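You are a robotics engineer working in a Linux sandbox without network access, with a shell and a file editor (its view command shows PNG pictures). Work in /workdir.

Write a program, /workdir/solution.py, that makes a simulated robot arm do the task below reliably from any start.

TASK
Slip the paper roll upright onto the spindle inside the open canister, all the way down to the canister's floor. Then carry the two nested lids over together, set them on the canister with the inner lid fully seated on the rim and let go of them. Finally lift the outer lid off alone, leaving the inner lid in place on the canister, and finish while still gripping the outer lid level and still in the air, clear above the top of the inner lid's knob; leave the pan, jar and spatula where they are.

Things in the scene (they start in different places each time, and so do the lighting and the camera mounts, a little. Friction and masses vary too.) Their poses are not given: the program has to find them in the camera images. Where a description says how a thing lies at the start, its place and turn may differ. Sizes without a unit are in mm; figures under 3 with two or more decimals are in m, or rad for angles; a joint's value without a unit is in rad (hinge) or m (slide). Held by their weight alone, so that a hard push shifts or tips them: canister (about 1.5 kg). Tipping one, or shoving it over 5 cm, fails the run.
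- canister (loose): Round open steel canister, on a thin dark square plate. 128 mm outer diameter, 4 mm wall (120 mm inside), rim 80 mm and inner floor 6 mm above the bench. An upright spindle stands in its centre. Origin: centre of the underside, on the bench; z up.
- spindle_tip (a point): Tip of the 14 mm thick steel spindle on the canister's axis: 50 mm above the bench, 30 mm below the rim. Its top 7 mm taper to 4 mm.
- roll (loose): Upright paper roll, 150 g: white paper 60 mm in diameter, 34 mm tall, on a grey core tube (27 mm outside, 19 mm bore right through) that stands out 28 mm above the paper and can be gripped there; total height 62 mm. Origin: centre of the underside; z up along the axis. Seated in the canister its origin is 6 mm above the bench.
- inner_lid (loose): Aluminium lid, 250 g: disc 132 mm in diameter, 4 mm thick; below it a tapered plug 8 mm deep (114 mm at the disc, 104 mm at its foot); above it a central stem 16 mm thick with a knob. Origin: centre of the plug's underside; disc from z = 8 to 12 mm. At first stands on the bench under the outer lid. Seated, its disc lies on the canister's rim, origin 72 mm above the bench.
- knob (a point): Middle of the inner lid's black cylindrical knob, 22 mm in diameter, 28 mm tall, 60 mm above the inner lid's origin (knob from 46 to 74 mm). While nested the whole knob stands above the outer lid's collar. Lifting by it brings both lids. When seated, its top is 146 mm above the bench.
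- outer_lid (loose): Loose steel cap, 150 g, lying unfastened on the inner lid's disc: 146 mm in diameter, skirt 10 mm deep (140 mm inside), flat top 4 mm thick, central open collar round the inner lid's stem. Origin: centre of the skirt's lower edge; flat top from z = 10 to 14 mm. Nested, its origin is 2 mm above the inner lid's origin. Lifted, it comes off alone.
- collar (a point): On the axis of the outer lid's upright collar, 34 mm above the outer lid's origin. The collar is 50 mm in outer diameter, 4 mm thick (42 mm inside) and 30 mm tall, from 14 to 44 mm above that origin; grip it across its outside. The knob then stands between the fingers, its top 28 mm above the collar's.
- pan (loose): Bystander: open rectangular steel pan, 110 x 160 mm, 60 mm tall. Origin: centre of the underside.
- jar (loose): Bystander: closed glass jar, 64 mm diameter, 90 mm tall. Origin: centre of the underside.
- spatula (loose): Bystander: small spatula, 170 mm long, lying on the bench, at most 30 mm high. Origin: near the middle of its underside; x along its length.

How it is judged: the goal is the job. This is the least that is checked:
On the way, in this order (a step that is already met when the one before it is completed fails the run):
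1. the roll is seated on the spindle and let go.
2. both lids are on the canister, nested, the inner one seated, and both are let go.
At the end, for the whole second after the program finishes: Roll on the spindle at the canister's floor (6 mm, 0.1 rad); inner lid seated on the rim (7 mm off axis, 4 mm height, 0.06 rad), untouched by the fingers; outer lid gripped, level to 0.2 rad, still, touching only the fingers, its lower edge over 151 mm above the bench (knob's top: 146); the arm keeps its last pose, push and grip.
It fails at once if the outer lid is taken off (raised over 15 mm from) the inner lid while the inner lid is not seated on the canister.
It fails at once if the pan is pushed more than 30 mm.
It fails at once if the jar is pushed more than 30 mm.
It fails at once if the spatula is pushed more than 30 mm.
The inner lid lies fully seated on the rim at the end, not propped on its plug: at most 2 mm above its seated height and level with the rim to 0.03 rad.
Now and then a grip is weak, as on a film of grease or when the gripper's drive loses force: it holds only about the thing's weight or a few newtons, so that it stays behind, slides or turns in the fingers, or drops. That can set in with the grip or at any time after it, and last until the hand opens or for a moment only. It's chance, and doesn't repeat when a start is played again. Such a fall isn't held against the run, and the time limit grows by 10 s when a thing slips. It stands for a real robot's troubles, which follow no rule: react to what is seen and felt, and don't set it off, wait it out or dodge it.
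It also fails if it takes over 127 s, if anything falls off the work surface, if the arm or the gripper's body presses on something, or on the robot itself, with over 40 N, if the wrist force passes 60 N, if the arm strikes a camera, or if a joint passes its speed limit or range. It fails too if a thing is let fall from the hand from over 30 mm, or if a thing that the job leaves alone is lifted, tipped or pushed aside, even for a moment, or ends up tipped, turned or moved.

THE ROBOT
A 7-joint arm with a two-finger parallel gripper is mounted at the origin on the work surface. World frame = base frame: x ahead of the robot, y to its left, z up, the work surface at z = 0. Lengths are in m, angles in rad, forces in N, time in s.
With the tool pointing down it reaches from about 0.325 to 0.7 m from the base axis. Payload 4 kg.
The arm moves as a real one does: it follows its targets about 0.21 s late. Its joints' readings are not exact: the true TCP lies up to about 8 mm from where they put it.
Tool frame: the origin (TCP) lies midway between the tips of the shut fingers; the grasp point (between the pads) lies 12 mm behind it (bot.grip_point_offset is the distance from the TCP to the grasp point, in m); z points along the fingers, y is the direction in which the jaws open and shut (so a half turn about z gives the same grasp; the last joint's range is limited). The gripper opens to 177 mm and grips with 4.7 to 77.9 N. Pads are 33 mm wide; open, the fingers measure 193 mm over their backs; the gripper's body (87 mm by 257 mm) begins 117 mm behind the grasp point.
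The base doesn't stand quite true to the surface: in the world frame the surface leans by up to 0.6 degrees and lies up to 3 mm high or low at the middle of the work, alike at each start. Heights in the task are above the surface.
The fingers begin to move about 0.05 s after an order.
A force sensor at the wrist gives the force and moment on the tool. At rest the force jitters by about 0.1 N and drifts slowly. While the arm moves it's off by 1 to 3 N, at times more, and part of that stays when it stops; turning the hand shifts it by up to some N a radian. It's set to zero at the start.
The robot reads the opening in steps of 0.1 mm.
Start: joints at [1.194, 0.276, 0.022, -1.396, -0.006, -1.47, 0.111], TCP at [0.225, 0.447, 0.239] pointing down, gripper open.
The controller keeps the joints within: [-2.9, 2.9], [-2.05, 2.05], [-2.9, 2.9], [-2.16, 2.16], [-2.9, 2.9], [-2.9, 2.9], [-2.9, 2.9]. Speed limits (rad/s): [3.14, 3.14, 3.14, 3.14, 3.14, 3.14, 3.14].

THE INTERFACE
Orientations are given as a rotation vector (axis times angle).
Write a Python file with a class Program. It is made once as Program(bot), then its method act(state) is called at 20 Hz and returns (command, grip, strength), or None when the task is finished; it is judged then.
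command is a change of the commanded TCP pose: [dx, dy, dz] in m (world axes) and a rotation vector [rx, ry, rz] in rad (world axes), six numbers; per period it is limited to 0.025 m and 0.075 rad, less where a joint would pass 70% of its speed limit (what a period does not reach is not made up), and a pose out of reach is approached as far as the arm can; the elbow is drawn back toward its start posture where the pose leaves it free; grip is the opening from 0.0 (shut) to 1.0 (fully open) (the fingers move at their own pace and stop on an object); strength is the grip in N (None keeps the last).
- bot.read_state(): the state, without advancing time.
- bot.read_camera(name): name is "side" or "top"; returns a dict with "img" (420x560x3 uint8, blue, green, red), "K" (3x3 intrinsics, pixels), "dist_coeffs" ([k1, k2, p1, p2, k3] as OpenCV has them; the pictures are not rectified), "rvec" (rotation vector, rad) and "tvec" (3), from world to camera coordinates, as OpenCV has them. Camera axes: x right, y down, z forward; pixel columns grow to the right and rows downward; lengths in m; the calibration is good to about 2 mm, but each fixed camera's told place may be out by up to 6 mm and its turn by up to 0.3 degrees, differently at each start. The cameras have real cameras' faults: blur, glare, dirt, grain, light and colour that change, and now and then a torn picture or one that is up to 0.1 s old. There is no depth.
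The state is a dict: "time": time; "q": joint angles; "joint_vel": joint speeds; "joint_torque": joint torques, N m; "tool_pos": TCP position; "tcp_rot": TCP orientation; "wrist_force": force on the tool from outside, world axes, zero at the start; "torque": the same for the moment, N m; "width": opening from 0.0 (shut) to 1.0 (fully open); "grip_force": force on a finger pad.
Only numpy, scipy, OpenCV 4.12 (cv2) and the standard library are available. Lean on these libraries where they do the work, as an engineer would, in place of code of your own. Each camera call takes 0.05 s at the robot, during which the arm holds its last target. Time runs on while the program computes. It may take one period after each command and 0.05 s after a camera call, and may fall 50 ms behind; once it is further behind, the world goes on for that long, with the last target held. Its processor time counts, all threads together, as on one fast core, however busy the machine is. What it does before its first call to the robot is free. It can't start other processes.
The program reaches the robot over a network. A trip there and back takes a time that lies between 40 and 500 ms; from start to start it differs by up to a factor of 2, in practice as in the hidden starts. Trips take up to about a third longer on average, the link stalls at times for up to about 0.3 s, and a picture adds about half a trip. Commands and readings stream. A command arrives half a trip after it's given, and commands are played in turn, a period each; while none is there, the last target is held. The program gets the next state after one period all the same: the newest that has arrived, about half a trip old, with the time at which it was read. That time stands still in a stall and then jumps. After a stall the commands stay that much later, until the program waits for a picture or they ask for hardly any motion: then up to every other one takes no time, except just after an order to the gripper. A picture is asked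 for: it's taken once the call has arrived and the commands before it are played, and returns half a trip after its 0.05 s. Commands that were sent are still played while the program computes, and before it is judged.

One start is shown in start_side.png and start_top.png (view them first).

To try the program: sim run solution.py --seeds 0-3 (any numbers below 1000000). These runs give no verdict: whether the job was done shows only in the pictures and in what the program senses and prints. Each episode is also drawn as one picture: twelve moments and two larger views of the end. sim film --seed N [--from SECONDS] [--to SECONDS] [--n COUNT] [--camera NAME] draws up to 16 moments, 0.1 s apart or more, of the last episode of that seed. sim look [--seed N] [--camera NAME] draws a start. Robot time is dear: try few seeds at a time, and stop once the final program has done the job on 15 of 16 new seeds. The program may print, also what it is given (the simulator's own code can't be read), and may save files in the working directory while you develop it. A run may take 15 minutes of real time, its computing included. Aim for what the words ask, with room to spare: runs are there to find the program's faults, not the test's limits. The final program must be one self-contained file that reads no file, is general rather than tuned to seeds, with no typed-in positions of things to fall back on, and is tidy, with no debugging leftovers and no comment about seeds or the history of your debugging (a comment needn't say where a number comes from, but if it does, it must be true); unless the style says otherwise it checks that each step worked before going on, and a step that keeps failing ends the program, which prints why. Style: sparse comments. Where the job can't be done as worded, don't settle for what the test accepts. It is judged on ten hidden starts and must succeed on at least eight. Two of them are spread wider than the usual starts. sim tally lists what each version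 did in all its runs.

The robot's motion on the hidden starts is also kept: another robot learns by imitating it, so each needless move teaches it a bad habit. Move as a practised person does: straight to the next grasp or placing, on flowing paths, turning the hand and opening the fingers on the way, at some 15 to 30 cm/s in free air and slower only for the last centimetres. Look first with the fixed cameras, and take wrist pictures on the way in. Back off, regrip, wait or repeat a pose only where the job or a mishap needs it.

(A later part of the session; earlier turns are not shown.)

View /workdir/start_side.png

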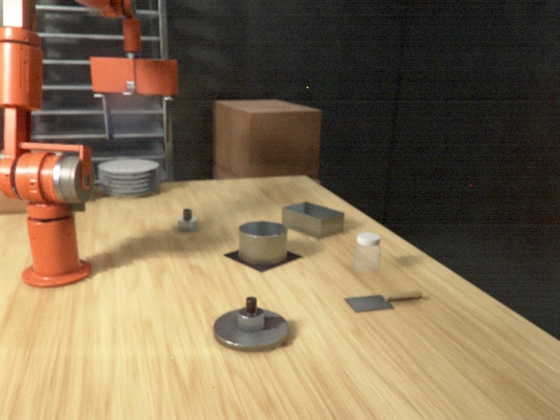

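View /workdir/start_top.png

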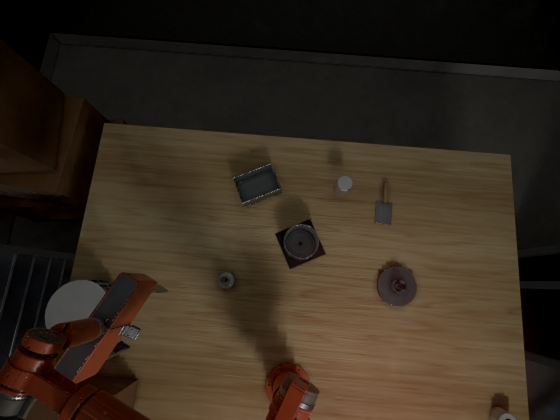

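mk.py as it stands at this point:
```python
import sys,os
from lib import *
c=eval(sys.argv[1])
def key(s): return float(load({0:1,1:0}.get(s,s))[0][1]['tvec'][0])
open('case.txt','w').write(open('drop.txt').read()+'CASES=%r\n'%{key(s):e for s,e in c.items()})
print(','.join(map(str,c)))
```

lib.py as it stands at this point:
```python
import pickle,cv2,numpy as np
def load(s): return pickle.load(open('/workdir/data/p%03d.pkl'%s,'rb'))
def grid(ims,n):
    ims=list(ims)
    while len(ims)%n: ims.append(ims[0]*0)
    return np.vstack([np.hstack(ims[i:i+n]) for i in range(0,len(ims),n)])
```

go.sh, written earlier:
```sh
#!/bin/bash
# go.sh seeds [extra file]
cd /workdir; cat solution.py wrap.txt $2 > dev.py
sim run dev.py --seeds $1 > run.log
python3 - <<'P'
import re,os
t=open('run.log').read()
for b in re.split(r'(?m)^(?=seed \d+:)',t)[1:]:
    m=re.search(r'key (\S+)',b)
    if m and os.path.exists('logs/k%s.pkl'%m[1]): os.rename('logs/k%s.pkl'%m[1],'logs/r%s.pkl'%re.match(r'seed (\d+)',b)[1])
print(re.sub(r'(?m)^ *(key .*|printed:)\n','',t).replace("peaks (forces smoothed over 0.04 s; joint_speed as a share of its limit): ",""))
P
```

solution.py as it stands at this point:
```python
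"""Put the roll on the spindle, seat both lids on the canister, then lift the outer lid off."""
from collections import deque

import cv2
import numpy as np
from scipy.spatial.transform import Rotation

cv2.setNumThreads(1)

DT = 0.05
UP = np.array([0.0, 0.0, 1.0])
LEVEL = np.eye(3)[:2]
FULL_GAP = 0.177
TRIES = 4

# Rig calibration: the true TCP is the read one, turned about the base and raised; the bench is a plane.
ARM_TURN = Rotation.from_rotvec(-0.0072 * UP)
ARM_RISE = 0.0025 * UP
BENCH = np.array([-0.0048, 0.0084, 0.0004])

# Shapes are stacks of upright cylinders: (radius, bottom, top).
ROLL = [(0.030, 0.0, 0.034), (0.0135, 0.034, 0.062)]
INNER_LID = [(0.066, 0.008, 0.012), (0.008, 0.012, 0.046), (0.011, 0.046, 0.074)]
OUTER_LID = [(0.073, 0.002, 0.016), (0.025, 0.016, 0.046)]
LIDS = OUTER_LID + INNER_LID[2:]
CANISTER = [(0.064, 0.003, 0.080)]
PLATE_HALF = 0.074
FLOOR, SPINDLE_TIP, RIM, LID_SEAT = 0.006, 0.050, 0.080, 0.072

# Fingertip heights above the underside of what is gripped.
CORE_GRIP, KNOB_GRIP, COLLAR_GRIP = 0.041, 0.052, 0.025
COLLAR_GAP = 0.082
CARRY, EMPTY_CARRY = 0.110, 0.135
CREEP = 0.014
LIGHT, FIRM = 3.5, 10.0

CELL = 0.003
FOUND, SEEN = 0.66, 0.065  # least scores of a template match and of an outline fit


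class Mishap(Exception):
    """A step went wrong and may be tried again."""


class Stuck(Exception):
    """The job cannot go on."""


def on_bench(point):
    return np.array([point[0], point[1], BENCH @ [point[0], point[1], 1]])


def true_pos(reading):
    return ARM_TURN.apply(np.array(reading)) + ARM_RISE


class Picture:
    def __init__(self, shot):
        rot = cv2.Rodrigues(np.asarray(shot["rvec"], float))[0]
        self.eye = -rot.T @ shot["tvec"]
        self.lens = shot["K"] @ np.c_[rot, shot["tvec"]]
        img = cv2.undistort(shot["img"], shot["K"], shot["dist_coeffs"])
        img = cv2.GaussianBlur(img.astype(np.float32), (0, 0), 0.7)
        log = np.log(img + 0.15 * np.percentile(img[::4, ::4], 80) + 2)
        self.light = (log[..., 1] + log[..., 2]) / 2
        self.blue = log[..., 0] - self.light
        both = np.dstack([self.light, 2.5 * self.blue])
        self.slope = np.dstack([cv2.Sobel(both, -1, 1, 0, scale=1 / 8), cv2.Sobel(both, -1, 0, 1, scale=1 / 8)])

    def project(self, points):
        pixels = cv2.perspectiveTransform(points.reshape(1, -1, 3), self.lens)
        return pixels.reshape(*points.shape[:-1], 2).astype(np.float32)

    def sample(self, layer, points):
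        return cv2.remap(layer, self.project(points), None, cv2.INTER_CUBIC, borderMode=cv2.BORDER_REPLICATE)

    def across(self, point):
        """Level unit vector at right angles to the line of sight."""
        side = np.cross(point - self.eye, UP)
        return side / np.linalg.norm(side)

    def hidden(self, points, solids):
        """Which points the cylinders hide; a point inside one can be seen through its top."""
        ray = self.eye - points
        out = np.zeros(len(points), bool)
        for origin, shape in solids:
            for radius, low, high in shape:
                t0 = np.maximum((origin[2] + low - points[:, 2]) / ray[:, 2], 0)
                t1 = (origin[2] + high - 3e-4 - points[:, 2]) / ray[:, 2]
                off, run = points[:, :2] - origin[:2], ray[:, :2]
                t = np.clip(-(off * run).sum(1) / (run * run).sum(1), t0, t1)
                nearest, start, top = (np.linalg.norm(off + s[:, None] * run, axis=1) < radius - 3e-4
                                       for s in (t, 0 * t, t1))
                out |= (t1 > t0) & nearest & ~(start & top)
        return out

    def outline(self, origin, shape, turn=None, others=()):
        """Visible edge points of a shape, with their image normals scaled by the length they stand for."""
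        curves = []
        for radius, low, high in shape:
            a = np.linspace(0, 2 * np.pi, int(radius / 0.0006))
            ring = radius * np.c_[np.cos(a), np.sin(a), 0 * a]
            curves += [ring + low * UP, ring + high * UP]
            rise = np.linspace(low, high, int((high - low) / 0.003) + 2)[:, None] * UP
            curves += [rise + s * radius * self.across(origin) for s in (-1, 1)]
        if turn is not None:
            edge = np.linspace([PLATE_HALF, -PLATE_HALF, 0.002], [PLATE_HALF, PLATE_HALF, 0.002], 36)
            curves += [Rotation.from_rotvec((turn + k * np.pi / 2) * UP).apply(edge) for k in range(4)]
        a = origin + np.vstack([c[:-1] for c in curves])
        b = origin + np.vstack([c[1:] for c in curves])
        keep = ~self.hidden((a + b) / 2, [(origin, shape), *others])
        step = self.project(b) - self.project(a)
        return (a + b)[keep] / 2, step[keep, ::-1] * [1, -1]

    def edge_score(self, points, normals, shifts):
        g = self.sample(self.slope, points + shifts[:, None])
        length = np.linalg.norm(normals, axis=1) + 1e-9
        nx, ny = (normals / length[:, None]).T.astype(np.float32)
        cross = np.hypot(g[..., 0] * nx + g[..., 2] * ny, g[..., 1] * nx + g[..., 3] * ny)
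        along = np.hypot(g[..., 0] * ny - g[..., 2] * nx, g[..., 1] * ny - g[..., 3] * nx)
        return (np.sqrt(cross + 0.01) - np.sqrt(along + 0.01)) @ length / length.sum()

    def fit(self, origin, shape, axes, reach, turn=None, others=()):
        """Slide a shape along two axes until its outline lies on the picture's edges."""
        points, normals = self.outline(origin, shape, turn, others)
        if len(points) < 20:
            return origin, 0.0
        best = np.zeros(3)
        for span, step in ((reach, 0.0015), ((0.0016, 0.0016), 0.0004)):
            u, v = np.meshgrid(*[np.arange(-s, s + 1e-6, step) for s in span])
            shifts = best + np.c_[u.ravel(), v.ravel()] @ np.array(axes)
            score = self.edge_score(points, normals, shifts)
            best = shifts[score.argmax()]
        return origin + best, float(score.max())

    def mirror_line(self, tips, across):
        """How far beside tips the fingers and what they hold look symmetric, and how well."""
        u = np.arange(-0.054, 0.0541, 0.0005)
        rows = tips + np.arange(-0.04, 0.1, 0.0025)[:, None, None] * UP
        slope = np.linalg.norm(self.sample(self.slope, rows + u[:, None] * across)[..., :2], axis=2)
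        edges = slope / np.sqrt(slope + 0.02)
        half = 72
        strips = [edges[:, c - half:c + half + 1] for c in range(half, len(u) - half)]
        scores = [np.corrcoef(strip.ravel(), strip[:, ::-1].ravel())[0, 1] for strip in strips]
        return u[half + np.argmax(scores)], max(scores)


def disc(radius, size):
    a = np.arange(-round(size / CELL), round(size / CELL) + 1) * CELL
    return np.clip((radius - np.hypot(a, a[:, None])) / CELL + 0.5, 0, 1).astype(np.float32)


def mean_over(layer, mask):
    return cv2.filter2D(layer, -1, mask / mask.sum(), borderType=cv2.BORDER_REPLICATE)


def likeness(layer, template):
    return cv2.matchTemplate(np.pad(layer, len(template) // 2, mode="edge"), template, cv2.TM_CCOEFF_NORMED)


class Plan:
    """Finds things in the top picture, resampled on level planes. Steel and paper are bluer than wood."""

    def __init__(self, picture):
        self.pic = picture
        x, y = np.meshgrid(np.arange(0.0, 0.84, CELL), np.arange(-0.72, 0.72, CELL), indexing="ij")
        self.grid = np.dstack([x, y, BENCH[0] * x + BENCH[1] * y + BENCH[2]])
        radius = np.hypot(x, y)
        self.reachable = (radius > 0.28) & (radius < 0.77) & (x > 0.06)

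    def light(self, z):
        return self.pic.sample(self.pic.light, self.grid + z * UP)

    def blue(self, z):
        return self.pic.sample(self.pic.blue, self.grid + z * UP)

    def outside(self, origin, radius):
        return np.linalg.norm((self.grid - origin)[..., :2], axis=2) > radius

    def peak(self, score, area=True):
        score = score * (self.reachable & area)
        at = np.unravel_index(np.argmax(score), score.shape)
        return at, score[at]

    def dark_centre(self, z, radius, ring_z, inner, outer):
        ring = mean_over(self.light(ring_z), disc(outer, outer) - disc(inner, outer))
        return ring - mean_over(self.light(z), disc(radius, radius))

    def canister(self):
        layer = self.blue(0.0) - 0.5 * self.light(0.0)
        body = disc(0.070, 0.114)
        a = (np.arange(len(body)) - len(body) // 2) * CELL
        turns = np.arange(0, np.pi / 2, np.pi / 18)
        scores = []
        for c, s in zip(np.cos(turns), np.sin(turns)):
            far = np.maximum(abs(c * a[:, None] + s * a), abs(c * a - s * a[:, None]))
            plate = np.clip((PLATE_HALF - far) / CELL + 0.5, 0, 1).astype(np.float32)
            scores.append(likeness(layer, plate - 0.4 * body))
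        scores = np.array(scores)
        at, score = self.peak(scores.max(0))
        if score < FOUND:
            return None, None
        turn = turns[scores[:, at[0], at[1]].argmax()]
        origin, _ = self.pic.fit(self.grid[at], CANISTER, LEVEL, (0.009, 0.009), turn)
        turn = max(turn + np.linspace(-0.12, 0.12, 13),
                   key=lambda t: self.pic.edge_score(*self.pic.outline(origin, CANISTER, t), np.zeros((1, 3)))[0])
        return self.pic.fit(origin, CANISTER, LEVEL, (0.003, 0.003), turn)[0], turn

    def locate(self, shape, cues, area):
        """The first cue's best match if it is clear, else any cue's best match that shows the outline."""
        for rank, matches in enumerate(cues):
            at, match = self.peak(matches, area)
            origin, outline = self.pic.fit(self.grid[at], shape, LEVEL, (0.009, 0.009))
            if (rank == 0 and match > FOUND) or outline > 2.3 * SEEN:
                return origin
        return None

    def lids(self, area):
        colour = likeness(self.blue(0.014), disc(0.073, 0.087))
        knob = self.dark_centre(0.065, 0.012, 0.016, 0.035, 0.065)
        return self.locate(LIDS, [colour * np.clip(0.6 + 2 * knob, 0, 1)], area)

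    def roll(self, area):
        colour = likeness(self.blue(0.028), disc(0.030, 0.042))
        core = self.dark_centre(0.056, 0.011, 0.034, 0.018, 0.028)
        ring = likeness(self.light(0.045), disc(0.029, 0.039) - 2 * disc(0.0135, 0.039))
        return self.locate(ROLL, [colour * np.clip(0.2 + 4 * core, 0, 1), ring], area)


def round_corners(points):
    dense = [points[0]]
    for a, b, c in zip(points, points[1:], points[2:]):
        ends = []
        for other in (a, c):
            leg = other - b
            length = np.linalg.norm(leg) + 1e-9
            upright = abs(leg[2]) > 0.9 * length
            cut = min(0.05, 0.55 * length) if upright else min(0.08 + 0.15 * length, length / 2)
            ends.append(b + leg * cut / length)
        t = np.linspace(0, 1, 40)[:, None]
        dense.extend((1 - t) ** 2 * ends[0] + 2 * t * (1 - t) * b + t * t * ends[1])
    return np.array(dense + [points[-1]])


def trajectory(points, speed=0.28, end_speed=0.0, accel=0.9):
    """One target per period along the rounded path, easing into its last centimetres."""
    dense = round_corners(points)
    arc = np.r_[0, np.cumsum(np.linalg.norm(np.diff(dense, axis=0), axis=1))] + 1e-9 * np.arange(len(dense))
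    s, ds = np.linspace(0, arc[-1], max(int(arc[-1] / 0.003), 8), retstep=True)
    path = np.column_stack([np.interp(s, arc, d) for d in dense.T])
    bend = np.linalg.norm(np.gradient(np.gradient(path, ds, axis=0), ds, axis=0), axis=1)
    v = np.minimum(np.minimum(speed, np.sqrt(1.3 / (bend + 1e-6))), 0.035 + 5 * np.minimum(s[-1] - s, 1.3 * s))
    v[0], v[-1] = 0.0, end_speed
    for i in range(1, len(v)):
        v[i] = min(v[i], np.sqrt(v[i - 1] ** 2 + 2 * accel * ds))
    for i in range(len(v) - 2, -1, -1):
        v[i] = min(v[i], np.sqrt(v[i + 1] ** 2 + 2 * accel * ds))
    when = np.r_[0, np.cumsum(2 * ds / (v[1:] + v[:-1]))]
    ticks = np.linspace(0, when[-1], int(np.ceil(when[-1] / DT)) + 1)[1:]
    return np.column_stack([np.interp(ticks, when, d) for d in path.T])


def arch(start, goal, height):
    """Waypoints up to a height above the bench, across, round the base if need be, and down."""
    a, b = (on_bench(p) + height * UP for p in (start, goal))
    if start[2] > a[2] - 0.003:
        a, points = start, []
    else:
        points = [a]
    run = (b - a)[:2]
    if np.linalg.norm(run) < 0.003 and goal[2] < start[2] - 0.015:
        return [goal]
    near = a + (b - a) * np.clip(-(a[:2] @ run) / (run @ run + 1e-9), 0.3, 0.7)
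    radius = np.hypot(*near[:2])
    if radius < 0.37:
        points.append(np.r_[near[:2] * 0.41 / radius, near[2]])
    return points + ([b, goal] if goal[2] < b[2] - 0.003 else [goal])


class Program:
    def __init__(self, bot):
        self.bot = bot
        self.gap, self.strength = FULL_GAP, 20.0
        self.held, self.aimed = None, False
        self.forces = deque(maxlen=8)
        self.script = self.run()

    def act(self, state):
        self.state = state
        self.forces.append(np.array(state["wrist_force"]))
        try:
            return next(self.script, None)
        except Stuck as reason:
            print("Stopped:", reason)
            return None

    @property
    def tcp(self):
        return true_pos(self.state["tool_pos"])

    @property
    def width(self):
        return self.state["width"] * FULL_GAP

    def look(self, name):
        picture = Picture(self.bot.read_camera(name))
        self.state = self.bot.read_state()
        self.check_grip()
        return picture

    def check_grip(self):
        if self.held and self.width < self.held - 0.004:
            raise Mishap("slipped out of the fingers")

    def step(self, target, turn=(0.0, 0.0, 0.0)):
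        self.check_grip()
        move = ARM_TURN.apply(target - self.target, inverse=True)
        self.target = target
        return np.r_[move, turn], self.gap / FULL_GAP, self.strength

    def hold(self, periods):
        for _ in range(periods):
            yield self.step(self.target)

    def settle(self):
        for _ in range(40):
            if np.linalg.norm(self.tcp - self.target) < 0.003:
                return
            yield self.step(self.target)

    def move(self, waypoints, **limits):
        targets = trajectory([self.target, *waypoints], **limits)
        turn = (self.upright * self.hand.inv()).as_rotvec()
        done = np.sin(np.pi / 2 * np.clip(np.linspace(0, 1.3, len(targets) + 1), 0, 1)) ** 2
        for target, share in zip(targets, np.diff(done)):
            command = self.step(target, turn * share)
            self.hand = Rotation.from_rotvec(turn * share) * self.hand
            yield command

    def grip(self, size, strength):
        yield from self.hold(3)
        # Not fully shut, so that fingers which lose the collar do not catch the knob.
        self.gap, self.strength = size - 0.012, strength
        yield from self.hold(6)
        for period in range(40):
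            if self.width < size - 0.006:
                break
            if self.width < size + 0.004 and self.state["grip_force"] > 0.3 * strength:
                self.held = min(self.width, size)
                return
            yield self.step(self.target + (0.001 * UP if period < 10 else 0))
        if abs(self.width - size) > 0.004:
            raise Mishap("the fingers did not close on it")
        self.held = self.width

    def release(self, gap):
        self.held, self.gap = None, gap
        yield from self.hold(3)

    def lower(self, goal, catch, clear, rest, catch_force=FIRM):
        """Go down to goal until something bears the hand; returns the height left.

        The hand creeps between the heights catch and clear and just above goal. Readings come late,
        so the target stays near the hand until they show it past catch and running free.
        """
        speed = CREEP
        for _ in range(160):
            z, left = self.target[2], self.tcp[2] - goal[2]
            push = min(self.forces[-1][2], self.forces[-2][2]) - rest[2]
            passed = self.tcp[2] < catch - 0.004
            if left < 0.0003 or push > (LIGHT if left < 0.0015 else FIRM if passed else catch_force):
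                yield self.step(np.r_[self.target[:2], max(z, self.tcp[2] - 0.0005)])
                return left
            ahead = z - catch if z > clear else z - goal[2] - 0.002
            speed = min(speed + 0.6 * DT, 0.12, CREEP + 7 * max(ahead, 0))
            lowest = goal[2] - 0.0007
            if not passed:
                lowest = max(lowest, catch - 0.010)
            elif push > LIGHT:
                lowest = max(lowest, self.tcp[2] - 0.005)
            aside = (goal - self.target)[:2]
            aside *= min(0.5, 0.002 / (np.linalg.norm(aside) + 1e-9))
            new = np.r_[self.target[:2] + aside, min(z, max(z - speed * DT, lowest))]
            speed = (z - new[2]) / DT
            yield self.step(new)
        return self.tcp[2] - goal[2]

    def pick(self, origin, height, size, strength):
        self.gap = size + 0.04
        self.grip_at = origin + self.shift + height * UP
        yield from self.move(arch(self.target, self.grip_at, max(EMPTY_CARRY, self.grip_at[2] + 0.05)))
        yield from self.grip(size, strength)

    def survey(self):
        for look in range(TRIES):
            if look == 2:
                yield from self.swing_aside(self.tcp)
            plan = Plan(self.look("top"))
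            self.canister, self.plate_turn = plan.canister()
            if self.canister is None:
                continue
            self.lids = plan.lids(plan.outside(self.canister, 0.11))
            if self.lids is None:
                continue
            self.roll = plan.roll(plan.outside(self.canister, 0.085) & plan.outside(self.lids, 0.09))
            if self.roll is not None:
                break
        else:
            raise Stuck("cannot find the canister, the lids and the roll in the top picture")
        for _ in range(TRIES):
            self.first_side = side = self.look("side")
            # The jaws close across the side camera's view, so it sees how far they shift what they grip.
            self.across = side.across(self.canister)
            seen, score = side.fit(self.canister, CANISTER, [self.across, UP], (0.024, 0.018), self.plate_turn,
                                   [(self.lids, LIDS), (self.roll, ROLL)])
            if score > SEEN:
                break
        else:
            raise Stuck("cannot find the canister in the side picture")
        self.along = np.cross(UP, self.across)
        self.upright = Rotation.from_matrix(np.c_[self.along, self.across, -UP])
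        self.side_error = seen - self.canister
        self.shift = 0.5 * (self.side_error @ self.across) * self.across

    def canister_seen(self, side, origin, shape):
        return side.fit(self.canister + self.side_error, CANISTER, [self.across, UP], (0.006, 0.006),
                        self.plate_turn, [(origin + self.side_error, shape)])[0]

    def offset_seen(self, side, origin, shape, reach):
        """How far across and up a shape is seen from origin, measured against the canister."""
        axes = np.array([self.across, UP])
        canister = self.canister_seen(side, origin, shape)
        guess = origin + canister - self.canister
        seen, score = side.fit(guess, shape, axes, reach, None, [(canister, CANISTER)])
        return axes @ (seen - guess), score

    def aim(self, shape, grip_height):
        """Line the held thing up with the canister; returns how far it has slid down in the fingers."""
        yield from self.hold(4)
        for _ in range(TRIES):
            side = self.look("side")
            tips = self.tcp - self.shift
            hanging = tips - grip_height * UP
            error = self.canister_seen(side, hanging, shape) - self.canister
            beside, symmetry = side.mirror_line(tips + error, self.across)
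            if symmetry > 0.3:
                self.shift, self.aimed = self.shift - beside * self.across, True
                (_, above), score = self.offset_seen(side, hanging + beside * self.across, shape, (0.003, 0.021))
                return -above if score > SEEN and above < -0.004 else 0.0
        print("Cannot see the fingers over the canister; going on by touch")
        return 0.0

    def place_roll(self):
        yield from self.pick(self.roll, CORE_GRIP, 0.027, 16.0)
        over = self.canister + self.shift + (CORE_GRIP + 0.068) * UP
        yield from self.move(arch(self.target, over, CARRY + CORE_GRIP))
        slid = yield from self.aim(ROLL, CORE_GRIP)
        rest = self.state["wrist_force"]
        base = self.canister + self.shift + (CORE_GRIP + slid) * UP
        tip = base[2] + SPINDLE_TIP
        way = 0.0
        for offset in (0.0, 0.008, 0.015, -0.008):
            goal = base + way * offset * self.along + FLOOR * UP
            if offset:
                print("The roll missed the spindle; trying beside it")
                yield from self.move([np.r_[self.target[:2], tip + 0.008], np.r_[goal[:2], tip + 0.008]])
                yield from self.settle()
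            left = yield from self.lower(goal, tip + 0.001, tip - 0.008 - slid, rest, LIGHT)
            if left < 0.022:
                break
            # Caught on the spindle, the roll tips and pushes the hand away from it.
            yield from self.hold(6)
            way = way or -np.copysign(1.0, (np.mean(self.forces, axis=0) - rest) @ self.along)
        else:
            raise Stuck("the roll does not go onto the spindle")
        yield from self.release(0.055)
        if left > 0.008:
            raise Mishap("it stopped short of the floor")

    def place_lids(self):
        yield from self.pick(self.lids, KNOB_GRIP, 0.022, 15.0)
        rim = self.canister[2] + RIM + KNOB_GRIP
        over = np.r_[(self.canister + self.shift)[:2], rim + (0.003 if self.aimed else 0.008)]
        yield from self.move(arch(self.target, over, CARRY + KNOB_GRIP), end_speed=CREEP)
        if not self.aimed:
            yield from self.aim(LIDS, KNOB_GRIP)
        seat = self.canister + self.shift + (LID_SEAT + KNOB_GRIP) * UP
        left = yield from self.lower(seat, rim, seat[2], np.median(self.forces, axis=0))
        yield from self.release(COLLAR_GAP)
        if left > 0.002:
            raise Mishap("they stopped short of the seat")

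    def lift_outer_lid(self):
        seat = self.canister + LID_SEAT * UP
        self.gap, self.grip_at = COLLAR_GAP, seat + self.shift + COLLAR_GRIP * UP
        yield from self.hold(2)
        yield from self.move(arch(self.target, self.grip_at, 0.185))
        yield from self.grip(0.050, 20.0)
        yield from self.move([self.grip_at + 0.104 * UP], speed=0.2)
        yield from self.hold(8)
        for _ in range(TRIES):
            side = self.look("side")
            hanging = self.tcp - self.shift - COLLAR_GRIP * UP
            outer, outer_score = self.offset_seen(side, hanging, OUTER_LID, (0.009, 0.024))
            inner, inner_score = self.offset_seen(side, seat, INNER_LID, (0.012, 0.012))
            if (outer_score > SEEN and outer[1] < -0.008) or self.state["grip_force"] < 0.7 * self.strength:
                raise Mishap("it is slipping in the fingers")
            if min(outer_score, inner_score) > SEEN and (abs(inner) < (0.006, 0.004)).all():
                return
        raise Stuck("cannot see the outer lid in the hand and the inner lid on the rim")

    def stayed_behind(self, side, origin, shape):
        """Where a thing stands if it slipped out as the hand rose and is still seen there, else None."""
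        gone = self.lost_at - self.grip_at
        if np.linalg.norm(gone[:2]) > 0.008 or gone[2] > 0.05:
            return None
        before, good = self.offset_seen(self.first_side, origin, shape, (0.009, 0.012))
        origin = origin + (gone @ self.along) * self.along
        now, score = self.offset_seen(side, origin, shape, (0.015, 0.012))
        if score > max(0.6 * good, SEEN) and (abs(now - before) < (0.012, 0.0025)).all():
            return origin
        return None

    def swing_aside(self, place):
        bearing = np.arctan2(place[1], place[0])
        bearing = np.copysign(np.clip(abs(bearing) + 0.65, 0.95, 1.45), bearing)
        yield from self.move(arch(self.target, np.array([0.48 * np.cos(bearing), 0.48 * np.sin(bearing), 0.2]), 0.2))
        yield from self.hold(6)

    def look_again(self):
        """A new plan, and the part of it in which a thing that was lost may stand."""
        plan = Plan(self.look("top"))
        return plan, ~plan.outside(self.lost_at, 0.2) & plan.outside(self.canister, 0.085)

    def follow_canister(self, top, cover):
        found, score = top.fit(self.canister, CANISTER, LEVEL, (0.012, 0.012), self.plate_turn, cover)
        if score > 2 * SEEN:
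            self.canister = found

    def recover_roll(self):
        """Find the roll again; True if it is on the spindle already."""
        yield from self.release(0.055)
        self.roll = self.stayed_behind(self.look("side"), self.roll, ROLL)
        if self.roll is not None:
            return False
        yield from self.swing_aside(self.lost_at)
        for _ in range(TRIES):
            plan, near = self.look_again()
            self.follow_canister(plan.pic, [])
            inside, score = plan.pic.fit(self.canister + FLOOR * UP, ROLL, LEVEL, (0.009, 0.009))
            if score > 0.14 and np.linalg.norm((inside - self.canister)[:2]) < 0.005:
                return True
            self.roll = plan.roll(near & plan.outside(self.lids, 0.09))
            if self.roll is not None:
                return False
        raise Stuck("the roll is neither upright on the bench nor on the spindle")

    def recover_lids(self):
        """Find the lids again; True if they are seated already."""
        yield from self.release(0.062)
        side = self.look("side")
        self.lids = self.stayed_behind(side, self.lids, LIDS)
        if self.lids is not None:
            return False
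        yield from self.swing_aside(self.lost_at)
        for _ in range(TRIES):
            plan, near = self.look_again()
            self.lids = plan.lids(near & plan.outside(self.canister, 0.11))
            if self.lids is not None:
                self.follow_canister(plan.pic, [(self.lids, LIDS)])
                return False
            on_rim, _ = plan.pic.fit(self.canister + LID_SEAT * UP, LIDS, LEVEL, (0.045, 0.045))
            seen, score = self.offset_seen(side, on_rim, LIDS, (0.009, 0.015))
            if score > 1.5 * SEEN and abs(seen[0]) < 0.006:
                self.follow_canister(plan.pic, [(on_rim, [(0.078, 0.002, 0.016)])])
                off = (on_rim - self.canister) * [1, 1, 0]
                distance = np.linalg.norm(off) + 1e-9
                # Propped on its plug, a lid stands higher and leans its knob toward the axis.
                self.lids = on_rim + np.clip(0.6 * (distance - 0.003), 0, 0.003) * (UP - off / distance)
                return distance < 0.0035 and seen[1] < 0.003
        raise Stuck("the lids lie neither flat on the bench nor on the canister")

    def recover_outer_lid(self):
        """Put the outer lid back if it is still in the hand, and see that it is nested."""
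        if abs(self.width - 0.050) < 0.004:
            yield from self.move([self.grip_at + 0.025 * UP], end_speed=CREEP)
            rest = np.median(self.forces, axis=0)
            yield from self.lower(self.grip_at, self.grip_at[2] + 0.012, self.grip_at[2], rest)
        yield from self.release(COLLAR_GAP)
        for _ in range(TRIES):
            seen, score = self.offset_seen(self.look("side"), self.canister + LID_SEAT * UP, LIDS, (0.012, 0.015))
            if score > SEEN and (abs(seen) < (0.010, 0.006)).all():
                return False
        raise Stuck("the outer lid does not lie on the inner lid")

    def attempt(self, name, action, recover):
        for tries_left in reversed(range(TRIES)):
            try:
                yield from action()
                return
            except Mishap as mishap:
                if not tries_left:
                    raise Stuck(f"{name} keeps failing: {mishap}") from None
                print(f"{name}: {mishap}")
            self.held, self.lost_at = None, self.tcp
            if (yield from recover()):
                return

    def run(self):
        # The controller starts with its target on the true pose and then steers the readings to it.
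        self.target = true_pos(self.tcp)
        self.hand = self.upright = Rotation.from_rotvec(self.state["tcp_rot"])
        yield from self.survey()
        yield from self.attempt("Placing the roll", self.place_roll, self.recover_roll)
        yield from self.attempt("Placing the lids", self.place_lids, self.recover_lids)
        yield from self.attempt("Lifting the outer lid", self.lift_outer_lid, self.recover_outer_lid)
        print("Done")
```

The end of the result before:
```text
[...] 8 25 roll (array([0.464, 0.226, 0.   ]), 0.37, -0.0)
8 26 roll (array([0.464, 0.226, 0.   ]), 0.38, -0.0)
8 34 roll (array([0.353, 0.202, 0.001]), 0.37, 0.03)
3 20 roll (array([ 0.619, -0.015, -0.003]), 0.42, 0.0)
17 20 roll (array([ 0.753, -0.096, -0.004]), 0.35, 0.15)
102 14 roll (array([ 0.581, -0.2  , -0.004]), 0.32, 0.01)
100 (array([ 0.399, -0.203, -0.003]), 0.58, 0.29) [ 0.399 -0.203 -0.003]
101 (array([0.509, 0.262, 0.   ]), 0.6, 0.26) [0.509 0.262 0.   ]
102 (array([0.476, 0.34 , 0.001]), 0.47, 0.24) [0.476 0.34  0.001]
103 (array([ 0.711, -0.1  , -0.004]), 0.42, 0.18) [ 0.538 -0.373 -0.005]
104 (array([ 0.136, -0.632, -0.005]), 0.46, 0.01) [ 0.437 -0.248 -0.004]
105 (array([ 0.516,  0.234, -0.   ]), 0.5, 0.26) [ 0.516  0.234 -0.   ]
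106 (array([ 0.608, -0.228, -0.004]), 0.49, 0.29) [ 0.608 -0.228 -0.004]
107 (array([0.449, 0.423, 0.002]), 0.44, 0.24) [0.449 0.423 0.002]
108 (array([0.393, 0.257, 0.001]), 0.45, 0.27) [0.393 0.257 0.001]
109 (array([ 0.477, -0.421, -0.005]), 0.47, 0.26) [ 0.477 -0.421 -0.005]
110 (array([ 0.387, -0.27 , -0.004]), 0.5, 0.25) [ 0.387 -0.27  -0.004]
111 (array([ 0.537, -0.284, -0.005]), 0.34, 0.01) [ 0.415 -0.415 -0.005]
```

```bash
cd /workdir; python3 - <<'E'
t=open('solution.py').read()
t=t.replace("or outline > 2.3 * SEEN:","or (match > 0.5 and outline > 2.3 * SEEN):").replace("else any cue's best match that shows the outline.","else any cue's fair match that the outline bears out.")
open('solution.py','w').write(t)
E
cat > case2.txt <<'E'
E
python3 mk.py "{11:('place_roll',.2,1),5:('x',0,0),20:('x',0,0)}" >/dev/null
cat >> case.txt <<'E'
_Q = Program
_c = Plan.canister; _n = [0]
def _can(s):
    _n[0] += 1
    return (None, None) if _n[0] <= 2 and abs(s.pic.shot['tvec'][0] - list(CASES)[1]) < 1e-6 else _c(s)
Plan.canister = _can
class Program(_Q):
    once = True
    def offset_seen(s, side, origin, shape, reach):
        r = super().offset_seen(side, origin, shape, reach)
        if shape is OUTER_LID and s.once and abs(s.pics[0][2]['tvec'][0] - list(CASES)[2]) < 1e-6:
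            s.once = False; return np.array([0, -.01]), r[1]
        return r
E
./go.sh 11,5,20 case.txt | grep -v drawn; python3 -m pyflakes solution.py 2>&1 | head; awk 'length>120' solution.py
```

```text
seed 11: ran (33.03 s, 0.15 s of it while the program computed)
  {'wrist_N': 12.89, 'joint_speed': 0.27}
    7.3 FORCED DROP 0.1875 0.1496
    Placing the roll: slipped out of the fingers
    mirror -5.0 0.83
    18.7 offset_seen seen [-0.4  0. ] 0.0914
    21.4 left 0.2154 [-0.9 -0.   4.6]
    27.9 left 0.8252 [-1.4  1.   7.6]
    31.5 offset_seen seen [ 2.2 -1.1] 0.1539
    31.5 offset_seen seen [ 0.8 -0.4] 0.1491
    Done
seed 5: ran (26.26 s, 0.13 s of it while the program computed)
  {'wrist_N': 15.34, 'joint_speed': 0.27}
    mirror -1.0 0.53
    11.1 offset_seen seen [0. 0.] 0.098
    13.4 left 0.1546 [1.  2.4 0.3]
    21.4 left 0.6004 [-0.4  1.2 10.9]
    24.8 offset_seen seen [ 1.9 -0.7] 0.1443
    24.8 offset_seen seen [-1.1 -1.1] 0.1634
    Done
seed 20: ran (32.55 s, 0.13 s of it while the program computed)
  {'wrist_N': 16.15, 'joint_speed': 0.27}
    mirror 1.0 0.78
    8.5 offset_seen seen [0.  1.9] 0.1342
    11.2 left -0.0042 [-0.4 -0.3  0.4]
    18.9 left 0.5585 [-1.5  1.3 10.9]
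    22.7 offset_seen seen [ 2.3 -1.9] 0.1562
    22.7 offset_seen seen [0.4 0.4] 0.1887
    Lifting the outer lid: it is slipping in the fingers
    25.7 left 0.3039 [-1.   0.1  5.8]
    26.6 offset_seen seen [-0.4  0. ] 0.1437
    31.0 offset_seen seen [ 2.2 -2.6] 0.1526
    31.0 offset_seen seen [0.  0.4] 0.1901
    Done
3 run
```

```bash
cd /workdir; sim run solution.py --seeds 2000-2007 | tee f1.log | grep -v drawn; sim run solution.py --seeds 2008-2015 | tee f2.log | grep -v drawn; python3 - <<'E'
import re,cv2,numpy as np
from lib import grid
fs=re.findall(r'picture: (\S+)',open('f1.log').read()+open('f2.log').read())
ims=[]
for f in fs:
    a=cv2.imread(f)[675:,600:]; c=cv2.resize(a[80:320,170:410],None,fx=2,fy=2,interpolation=cv2.INTER_CUBIC); cv2.putText(c,f[-8:-4],(5,20),0,.7,(0,255,255),2); ims.append(c)
cv2.imwrite('m1.png',grid(ims,4)); print(fs[0])
E
sim tally | tail -4
```

View /workdir/m1.png

```text
seed 2000: ran (25.57 s, 0.38 s of it while the program computed)
  peaks (forces smoothed over 0.04 s; joint_speed as a share of its limit): {'wrist_N': 9.08, 'joint_speed': 0.24}
  printed:
    Done
seed 2001: ran (21.69 s, 0.36 s of it while the program computed)
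  peaks (forces smoothed over 0.04 s; joint_speed as a share of its limit): {'wrist_N': 14.81, 'joint_speed': 0.2}
  printed:
    Done
seed 2002: ran (22.37 s, 0.37 s of it while the program computed)
  peaks (forces smoothed over 0.04 s; joint_speed as a share of its limit): {'wrist_N': 14.44, 'joint_speed': 0.21}
  printed:
    Done
seed 2003: ran (23.53 s, 0.33 s of it while the program computed)
  peaks (forces smoothed over 0.04 s; joint_speed as a share of its limit): {'wrist_N': 11.65, 'joint_speed': 0.27}
  printed:
    Done
seed 2004: ran (26.2 s, 0.14 s of it while the program computed)
  peaks (forces smoothed over 0.04 s; joint_speed as a share of its limit): {'wrist_N': 13.48, 'joint_speed': 0.28}
  printed:
    Lifting the outer lid: slipped out of the fingers
    Done
seed 2005: ran (20.56 s, 0.16 s of it while the program computed)
  peaks (forces smoothed over 0.04 s; joint_speed as a share of its limit): {'wrist_N': 11.68, 'joint_speed': 0.27}
  printed:
    Done
seed 2006: ran (22.42 s, 0.12 s of it while the program computed)
  peaks (forces smoothed over 0.04 s; joint_speed as a share of its limit): {'wrist_N': 10.93, 'joint_speed': 0.28}
  printed:
    Done
seed 2007: stopped at 26.30 s: the force at the wrist passed 60 N (26.3 s, 0.49 s of it while the program computed)
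  peaks (forces smoothed over 0.04 s; joint_speed as a share of its limit): {'wrist_N': 60.91, 'joint_speed': 0.26}
  printed:
    Placing the lids: they stopped short of the seat
    Placing the lids: slipped out of the fingers
8 run
seed 2008: ran (20.8 s, 0.17 s of it while the program computed)
  peaks (forces smoothed over 0.04 s; joint_speed as a share of its limit): {'wrist_N': 10.99, 'joint_speed': 0.24}
  printed:
    Done
seed 2009: ran (22.09 s, 0.17 s of it while the program computed)
  peaks (forces smoothed over 0.04 s; joint_speed as a share of its limit): {'wrist_N': 15.47, 'joint_speed': 0.23}
  printed:
    Done
seed 2010: ran (24.42 s, 0.16 s of it while the program computed)
  peaks (forces smoothed over 0.04 s; joint_speed as a share of its limit): {'wrist_N': 13.7, 'joint_speed': 0.27}
  printed:
    Done
seed 2011: ran (24.37 s, 0.18 s of it while the program computed)
  peaks (forces smoothed over 0.04 s; joint_speed as a share of its limit): {'wrist_N': 16.5, 'joint_speed': 0.28}
  printed:
    Done
seed 2012: ran (26.2 s, 0.12 s of it while the program computed)
  peaks (forces smoothed over 0.04 s; joint_speed as a share of its limit): {'wrist_N': 18.62, 'joint_speed': 0.23}
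  printed:
    Placing the roll: slipped out of the fingers
    Done
seed 2013: ran (24.28 s, 0.13 s of it while the program computed)
  peaks (forces smoothed over 0.04 s; joint_speed as a share of its limit): {'wrist_N': 15.16, 'joint_speed': 0.27}
  printed:
    Done
seed 2014: ran (23.47 s, 0.14 s of it while the program computed)
  peaks (forces smoothed over 0.04 s; joint_speed as a share of its limit): {'wrist_N': 9.33, 'joint_speed': 0.27}
  printed:
    Done
seed 2015: ran (23.25 s, 0.22 s of it while the program computed)
  peaks (forces smoothed over 0.04 s; joint_speed as a share of its limit): {'wrist_N': 12.38, 'joint_speed': 0.25}
  printed:
    Done
8 run
/workdir/pics/film_102_2000.png
version 13, dev.py: 12 runs, on seeds 100-111; peak wrist force 39 N, highest fall 0 mm, largest shift of a thing to be left alone 0 mm
version 14, dev.py: 5 runs, on seeds 11,13-16; peak wrist force 20 N, highest fall 89 mm, largest shift of a thing to be left alone 0 mm
version 15, dev.py: 3 runs, on seeds 5,11,20; peak wrist force 16 N, highest fall 89 mm, largest shift of a thing to be left alone 0 mm
version 16, solution.py as it stands: 16 runs, on seeds 2000-2015; peak wrist force 61 N, highest fall 1 mm, largest shift of a thing to be left alone 0 mm
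```

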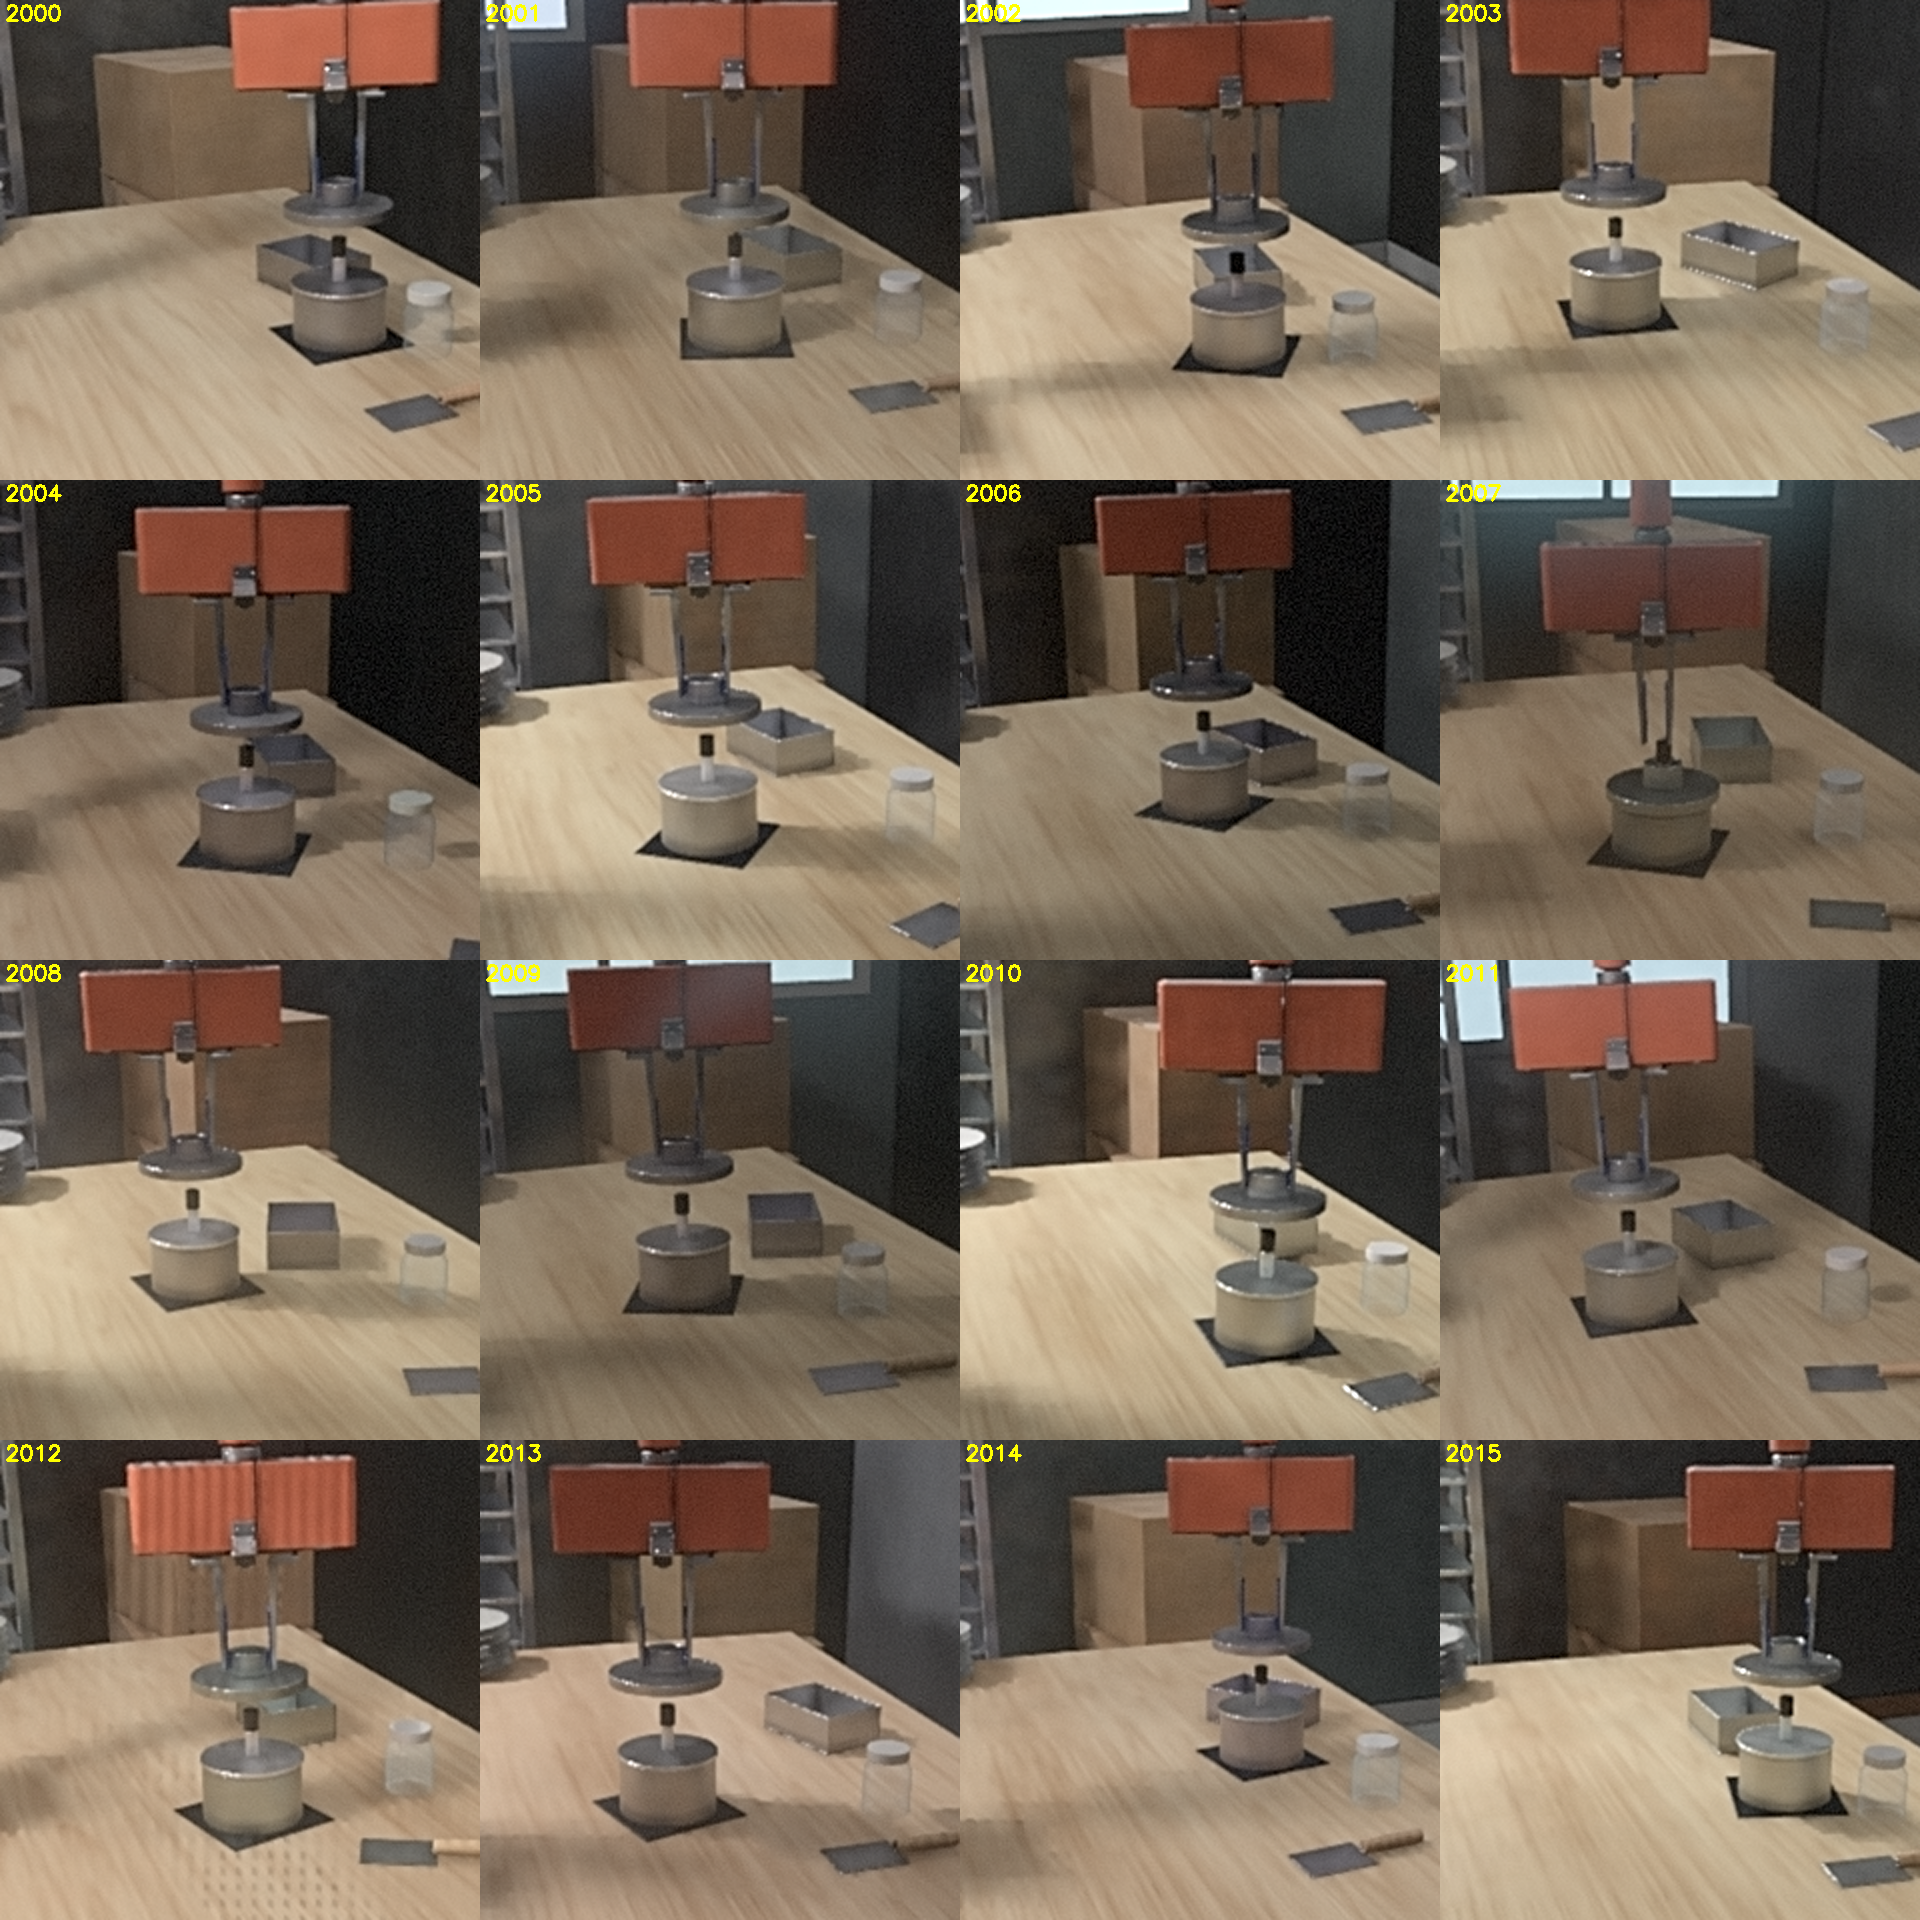

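```bash
cd /workdir; sim film --seed 2007 --from 22.5 --to 26.3 --n 16; sim film --seed 2007 --from 12.5 --to 18.5 --n 16
```

```text
picture: /workdir/pics/part_2_2007.png
picture: /workdir/pics/part_3_2007.png
```

View /workdir/pics/part_2_2007.png

View /workdir/pics/part_3_2007.png

```bash
cd /workdir; sim tally; grep -n -i "seed\|open(\|pickle\|dbg\|note(" solution.py; wc -l solution.py
```

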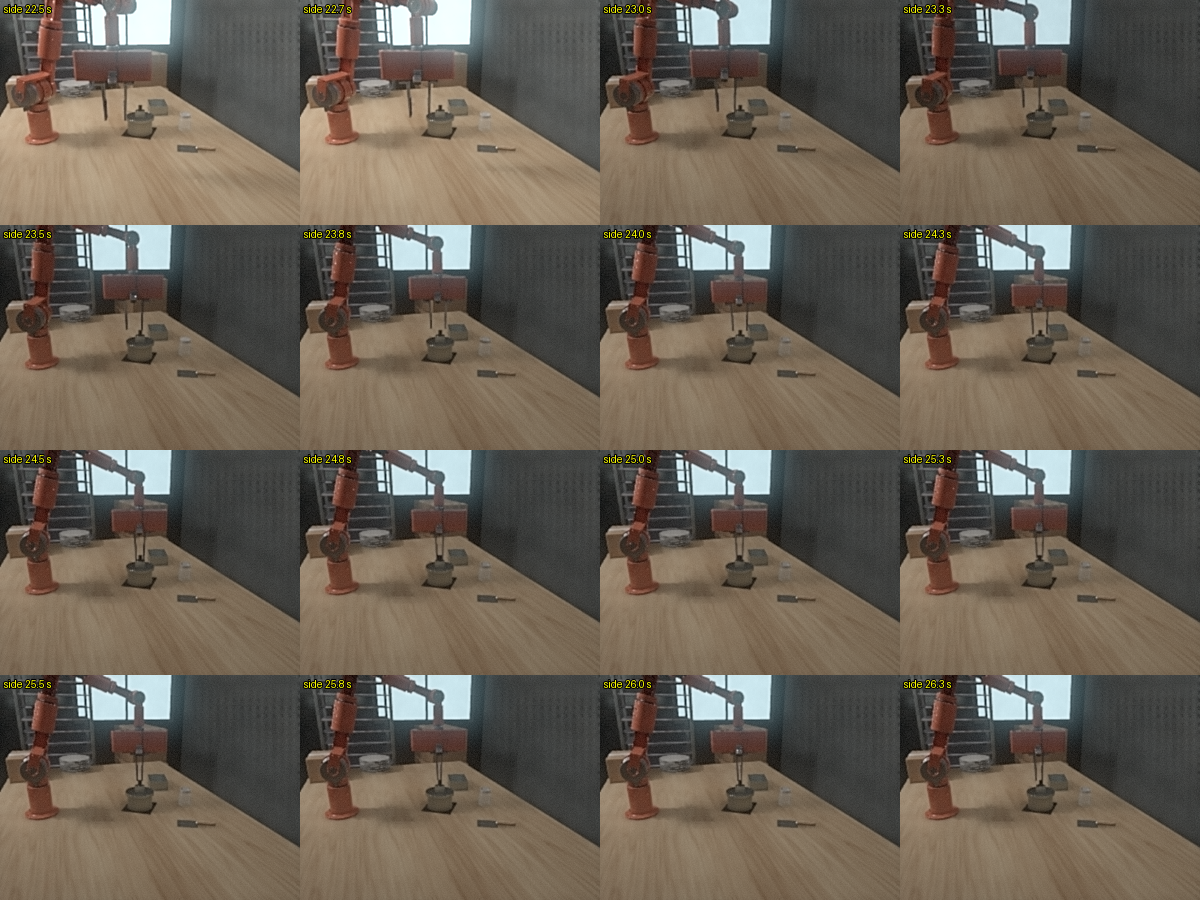

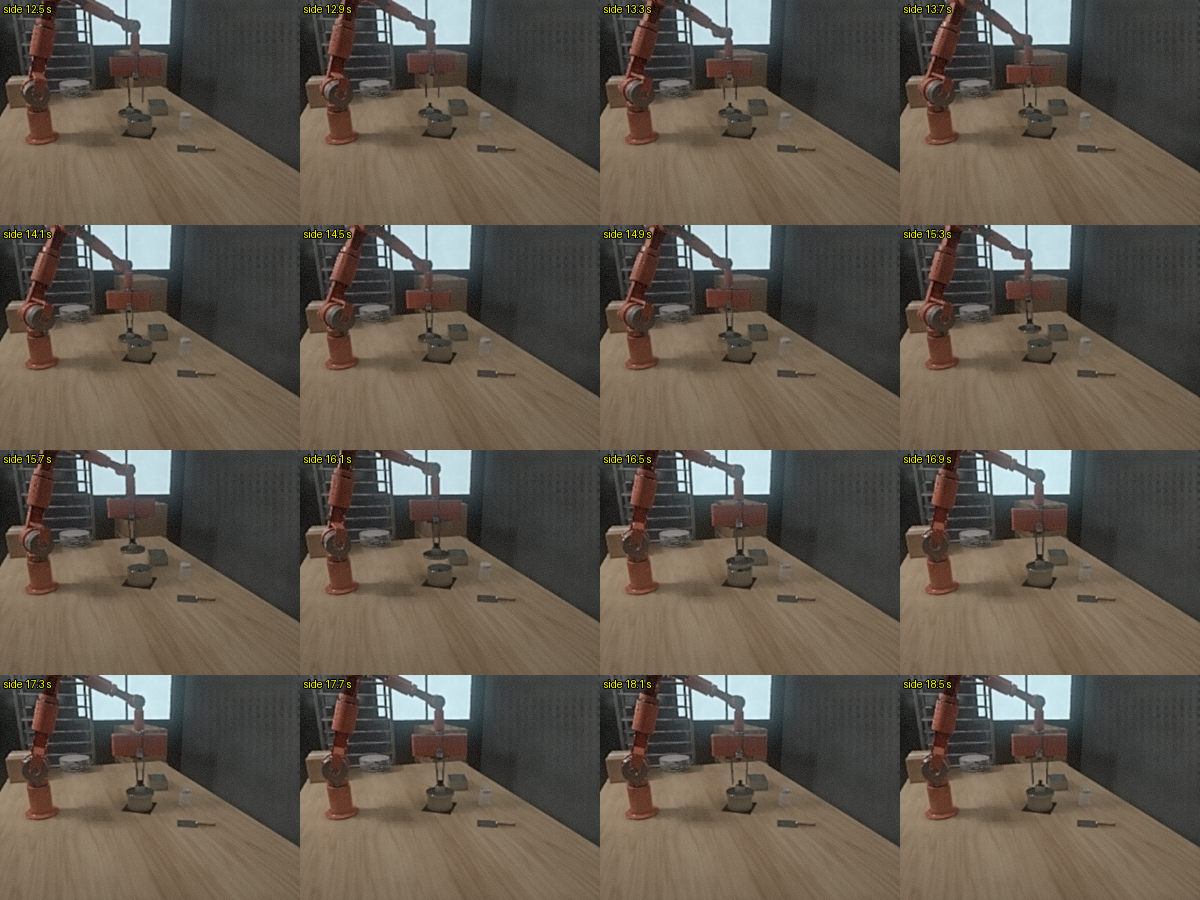

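```text
versions 1-4: 25 runs
version 5, dev.py: 8 runs, on seeds 2-9; peak wrist force 18 N, highest fall 0 mm, largest shift of a thing to be left alone 0 mm
version 6, dev.py: 6 runs, on seeds 2-3,6,8-10; peak wrist force 23 N, highest fall 0 mm, largest shift of a thing to be left alone 0 mm
version 7, dev.py: 8 runs, on seeds 9,11-13,15,17-19; peak wrist force 41 N, highest fall 90 mm, largest shift of a thing to be left alone 0 mm
version 8, dev.py: 6 runs, on seeds 9,11,15,17-19; peak wrist force 39 N, highest fall 31 mm, largest shift of a thing to be left alone 0 mm
version 9, dev.py: 3 runs, on seeds 4,7,18; peak wrist force 19 N, highest fall 0 mm, largest shift of a thing to be left alone 0 mm
version 10, dev.py: 8 runs, on seeds 8-10,12,17,19-21; peak wrist force 61 N, highest fall 92 mm, largest shift of a thing to be left alone 0 mm
version 11, dev.py: 6 runs, on seeds 2-3,6,8,10,12; peak wrist force 32 N, highest fall 43 mm, largest shift of a thing to be left alone 0 mm
version 12, dev.py: 4 runs, on seeds 3,7,13,19; peak wrist force 57 N, highest fall 20 mm, largest shift of a thing to be left alone 0 mm
version 13, dev.py: 12 runs, on seeds 100-111; peak wrist force 39 N, highest fall 0 mm, largest shift of a thing to be left alone 0 mm
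version 14, dev.py: 5 runs, on seeds 11,13-16; peak wrist force 20 N, highest fall 89 mm, largest shift of a thing to be left alone 0 mm
version 15, dev.py: 3 runs, on seeds 5,11,20; peak wrist force 16 N, highest fall 89 mm, largest shift of a thing to be left alone 0 mm
version 16, solution.py as it stands: 16 runs, on seeds 2000-2015; peak wrist force 61 N, highest fall 1 mm, largest shift of a thing to be left alone 0 mm
617 solution.py
```

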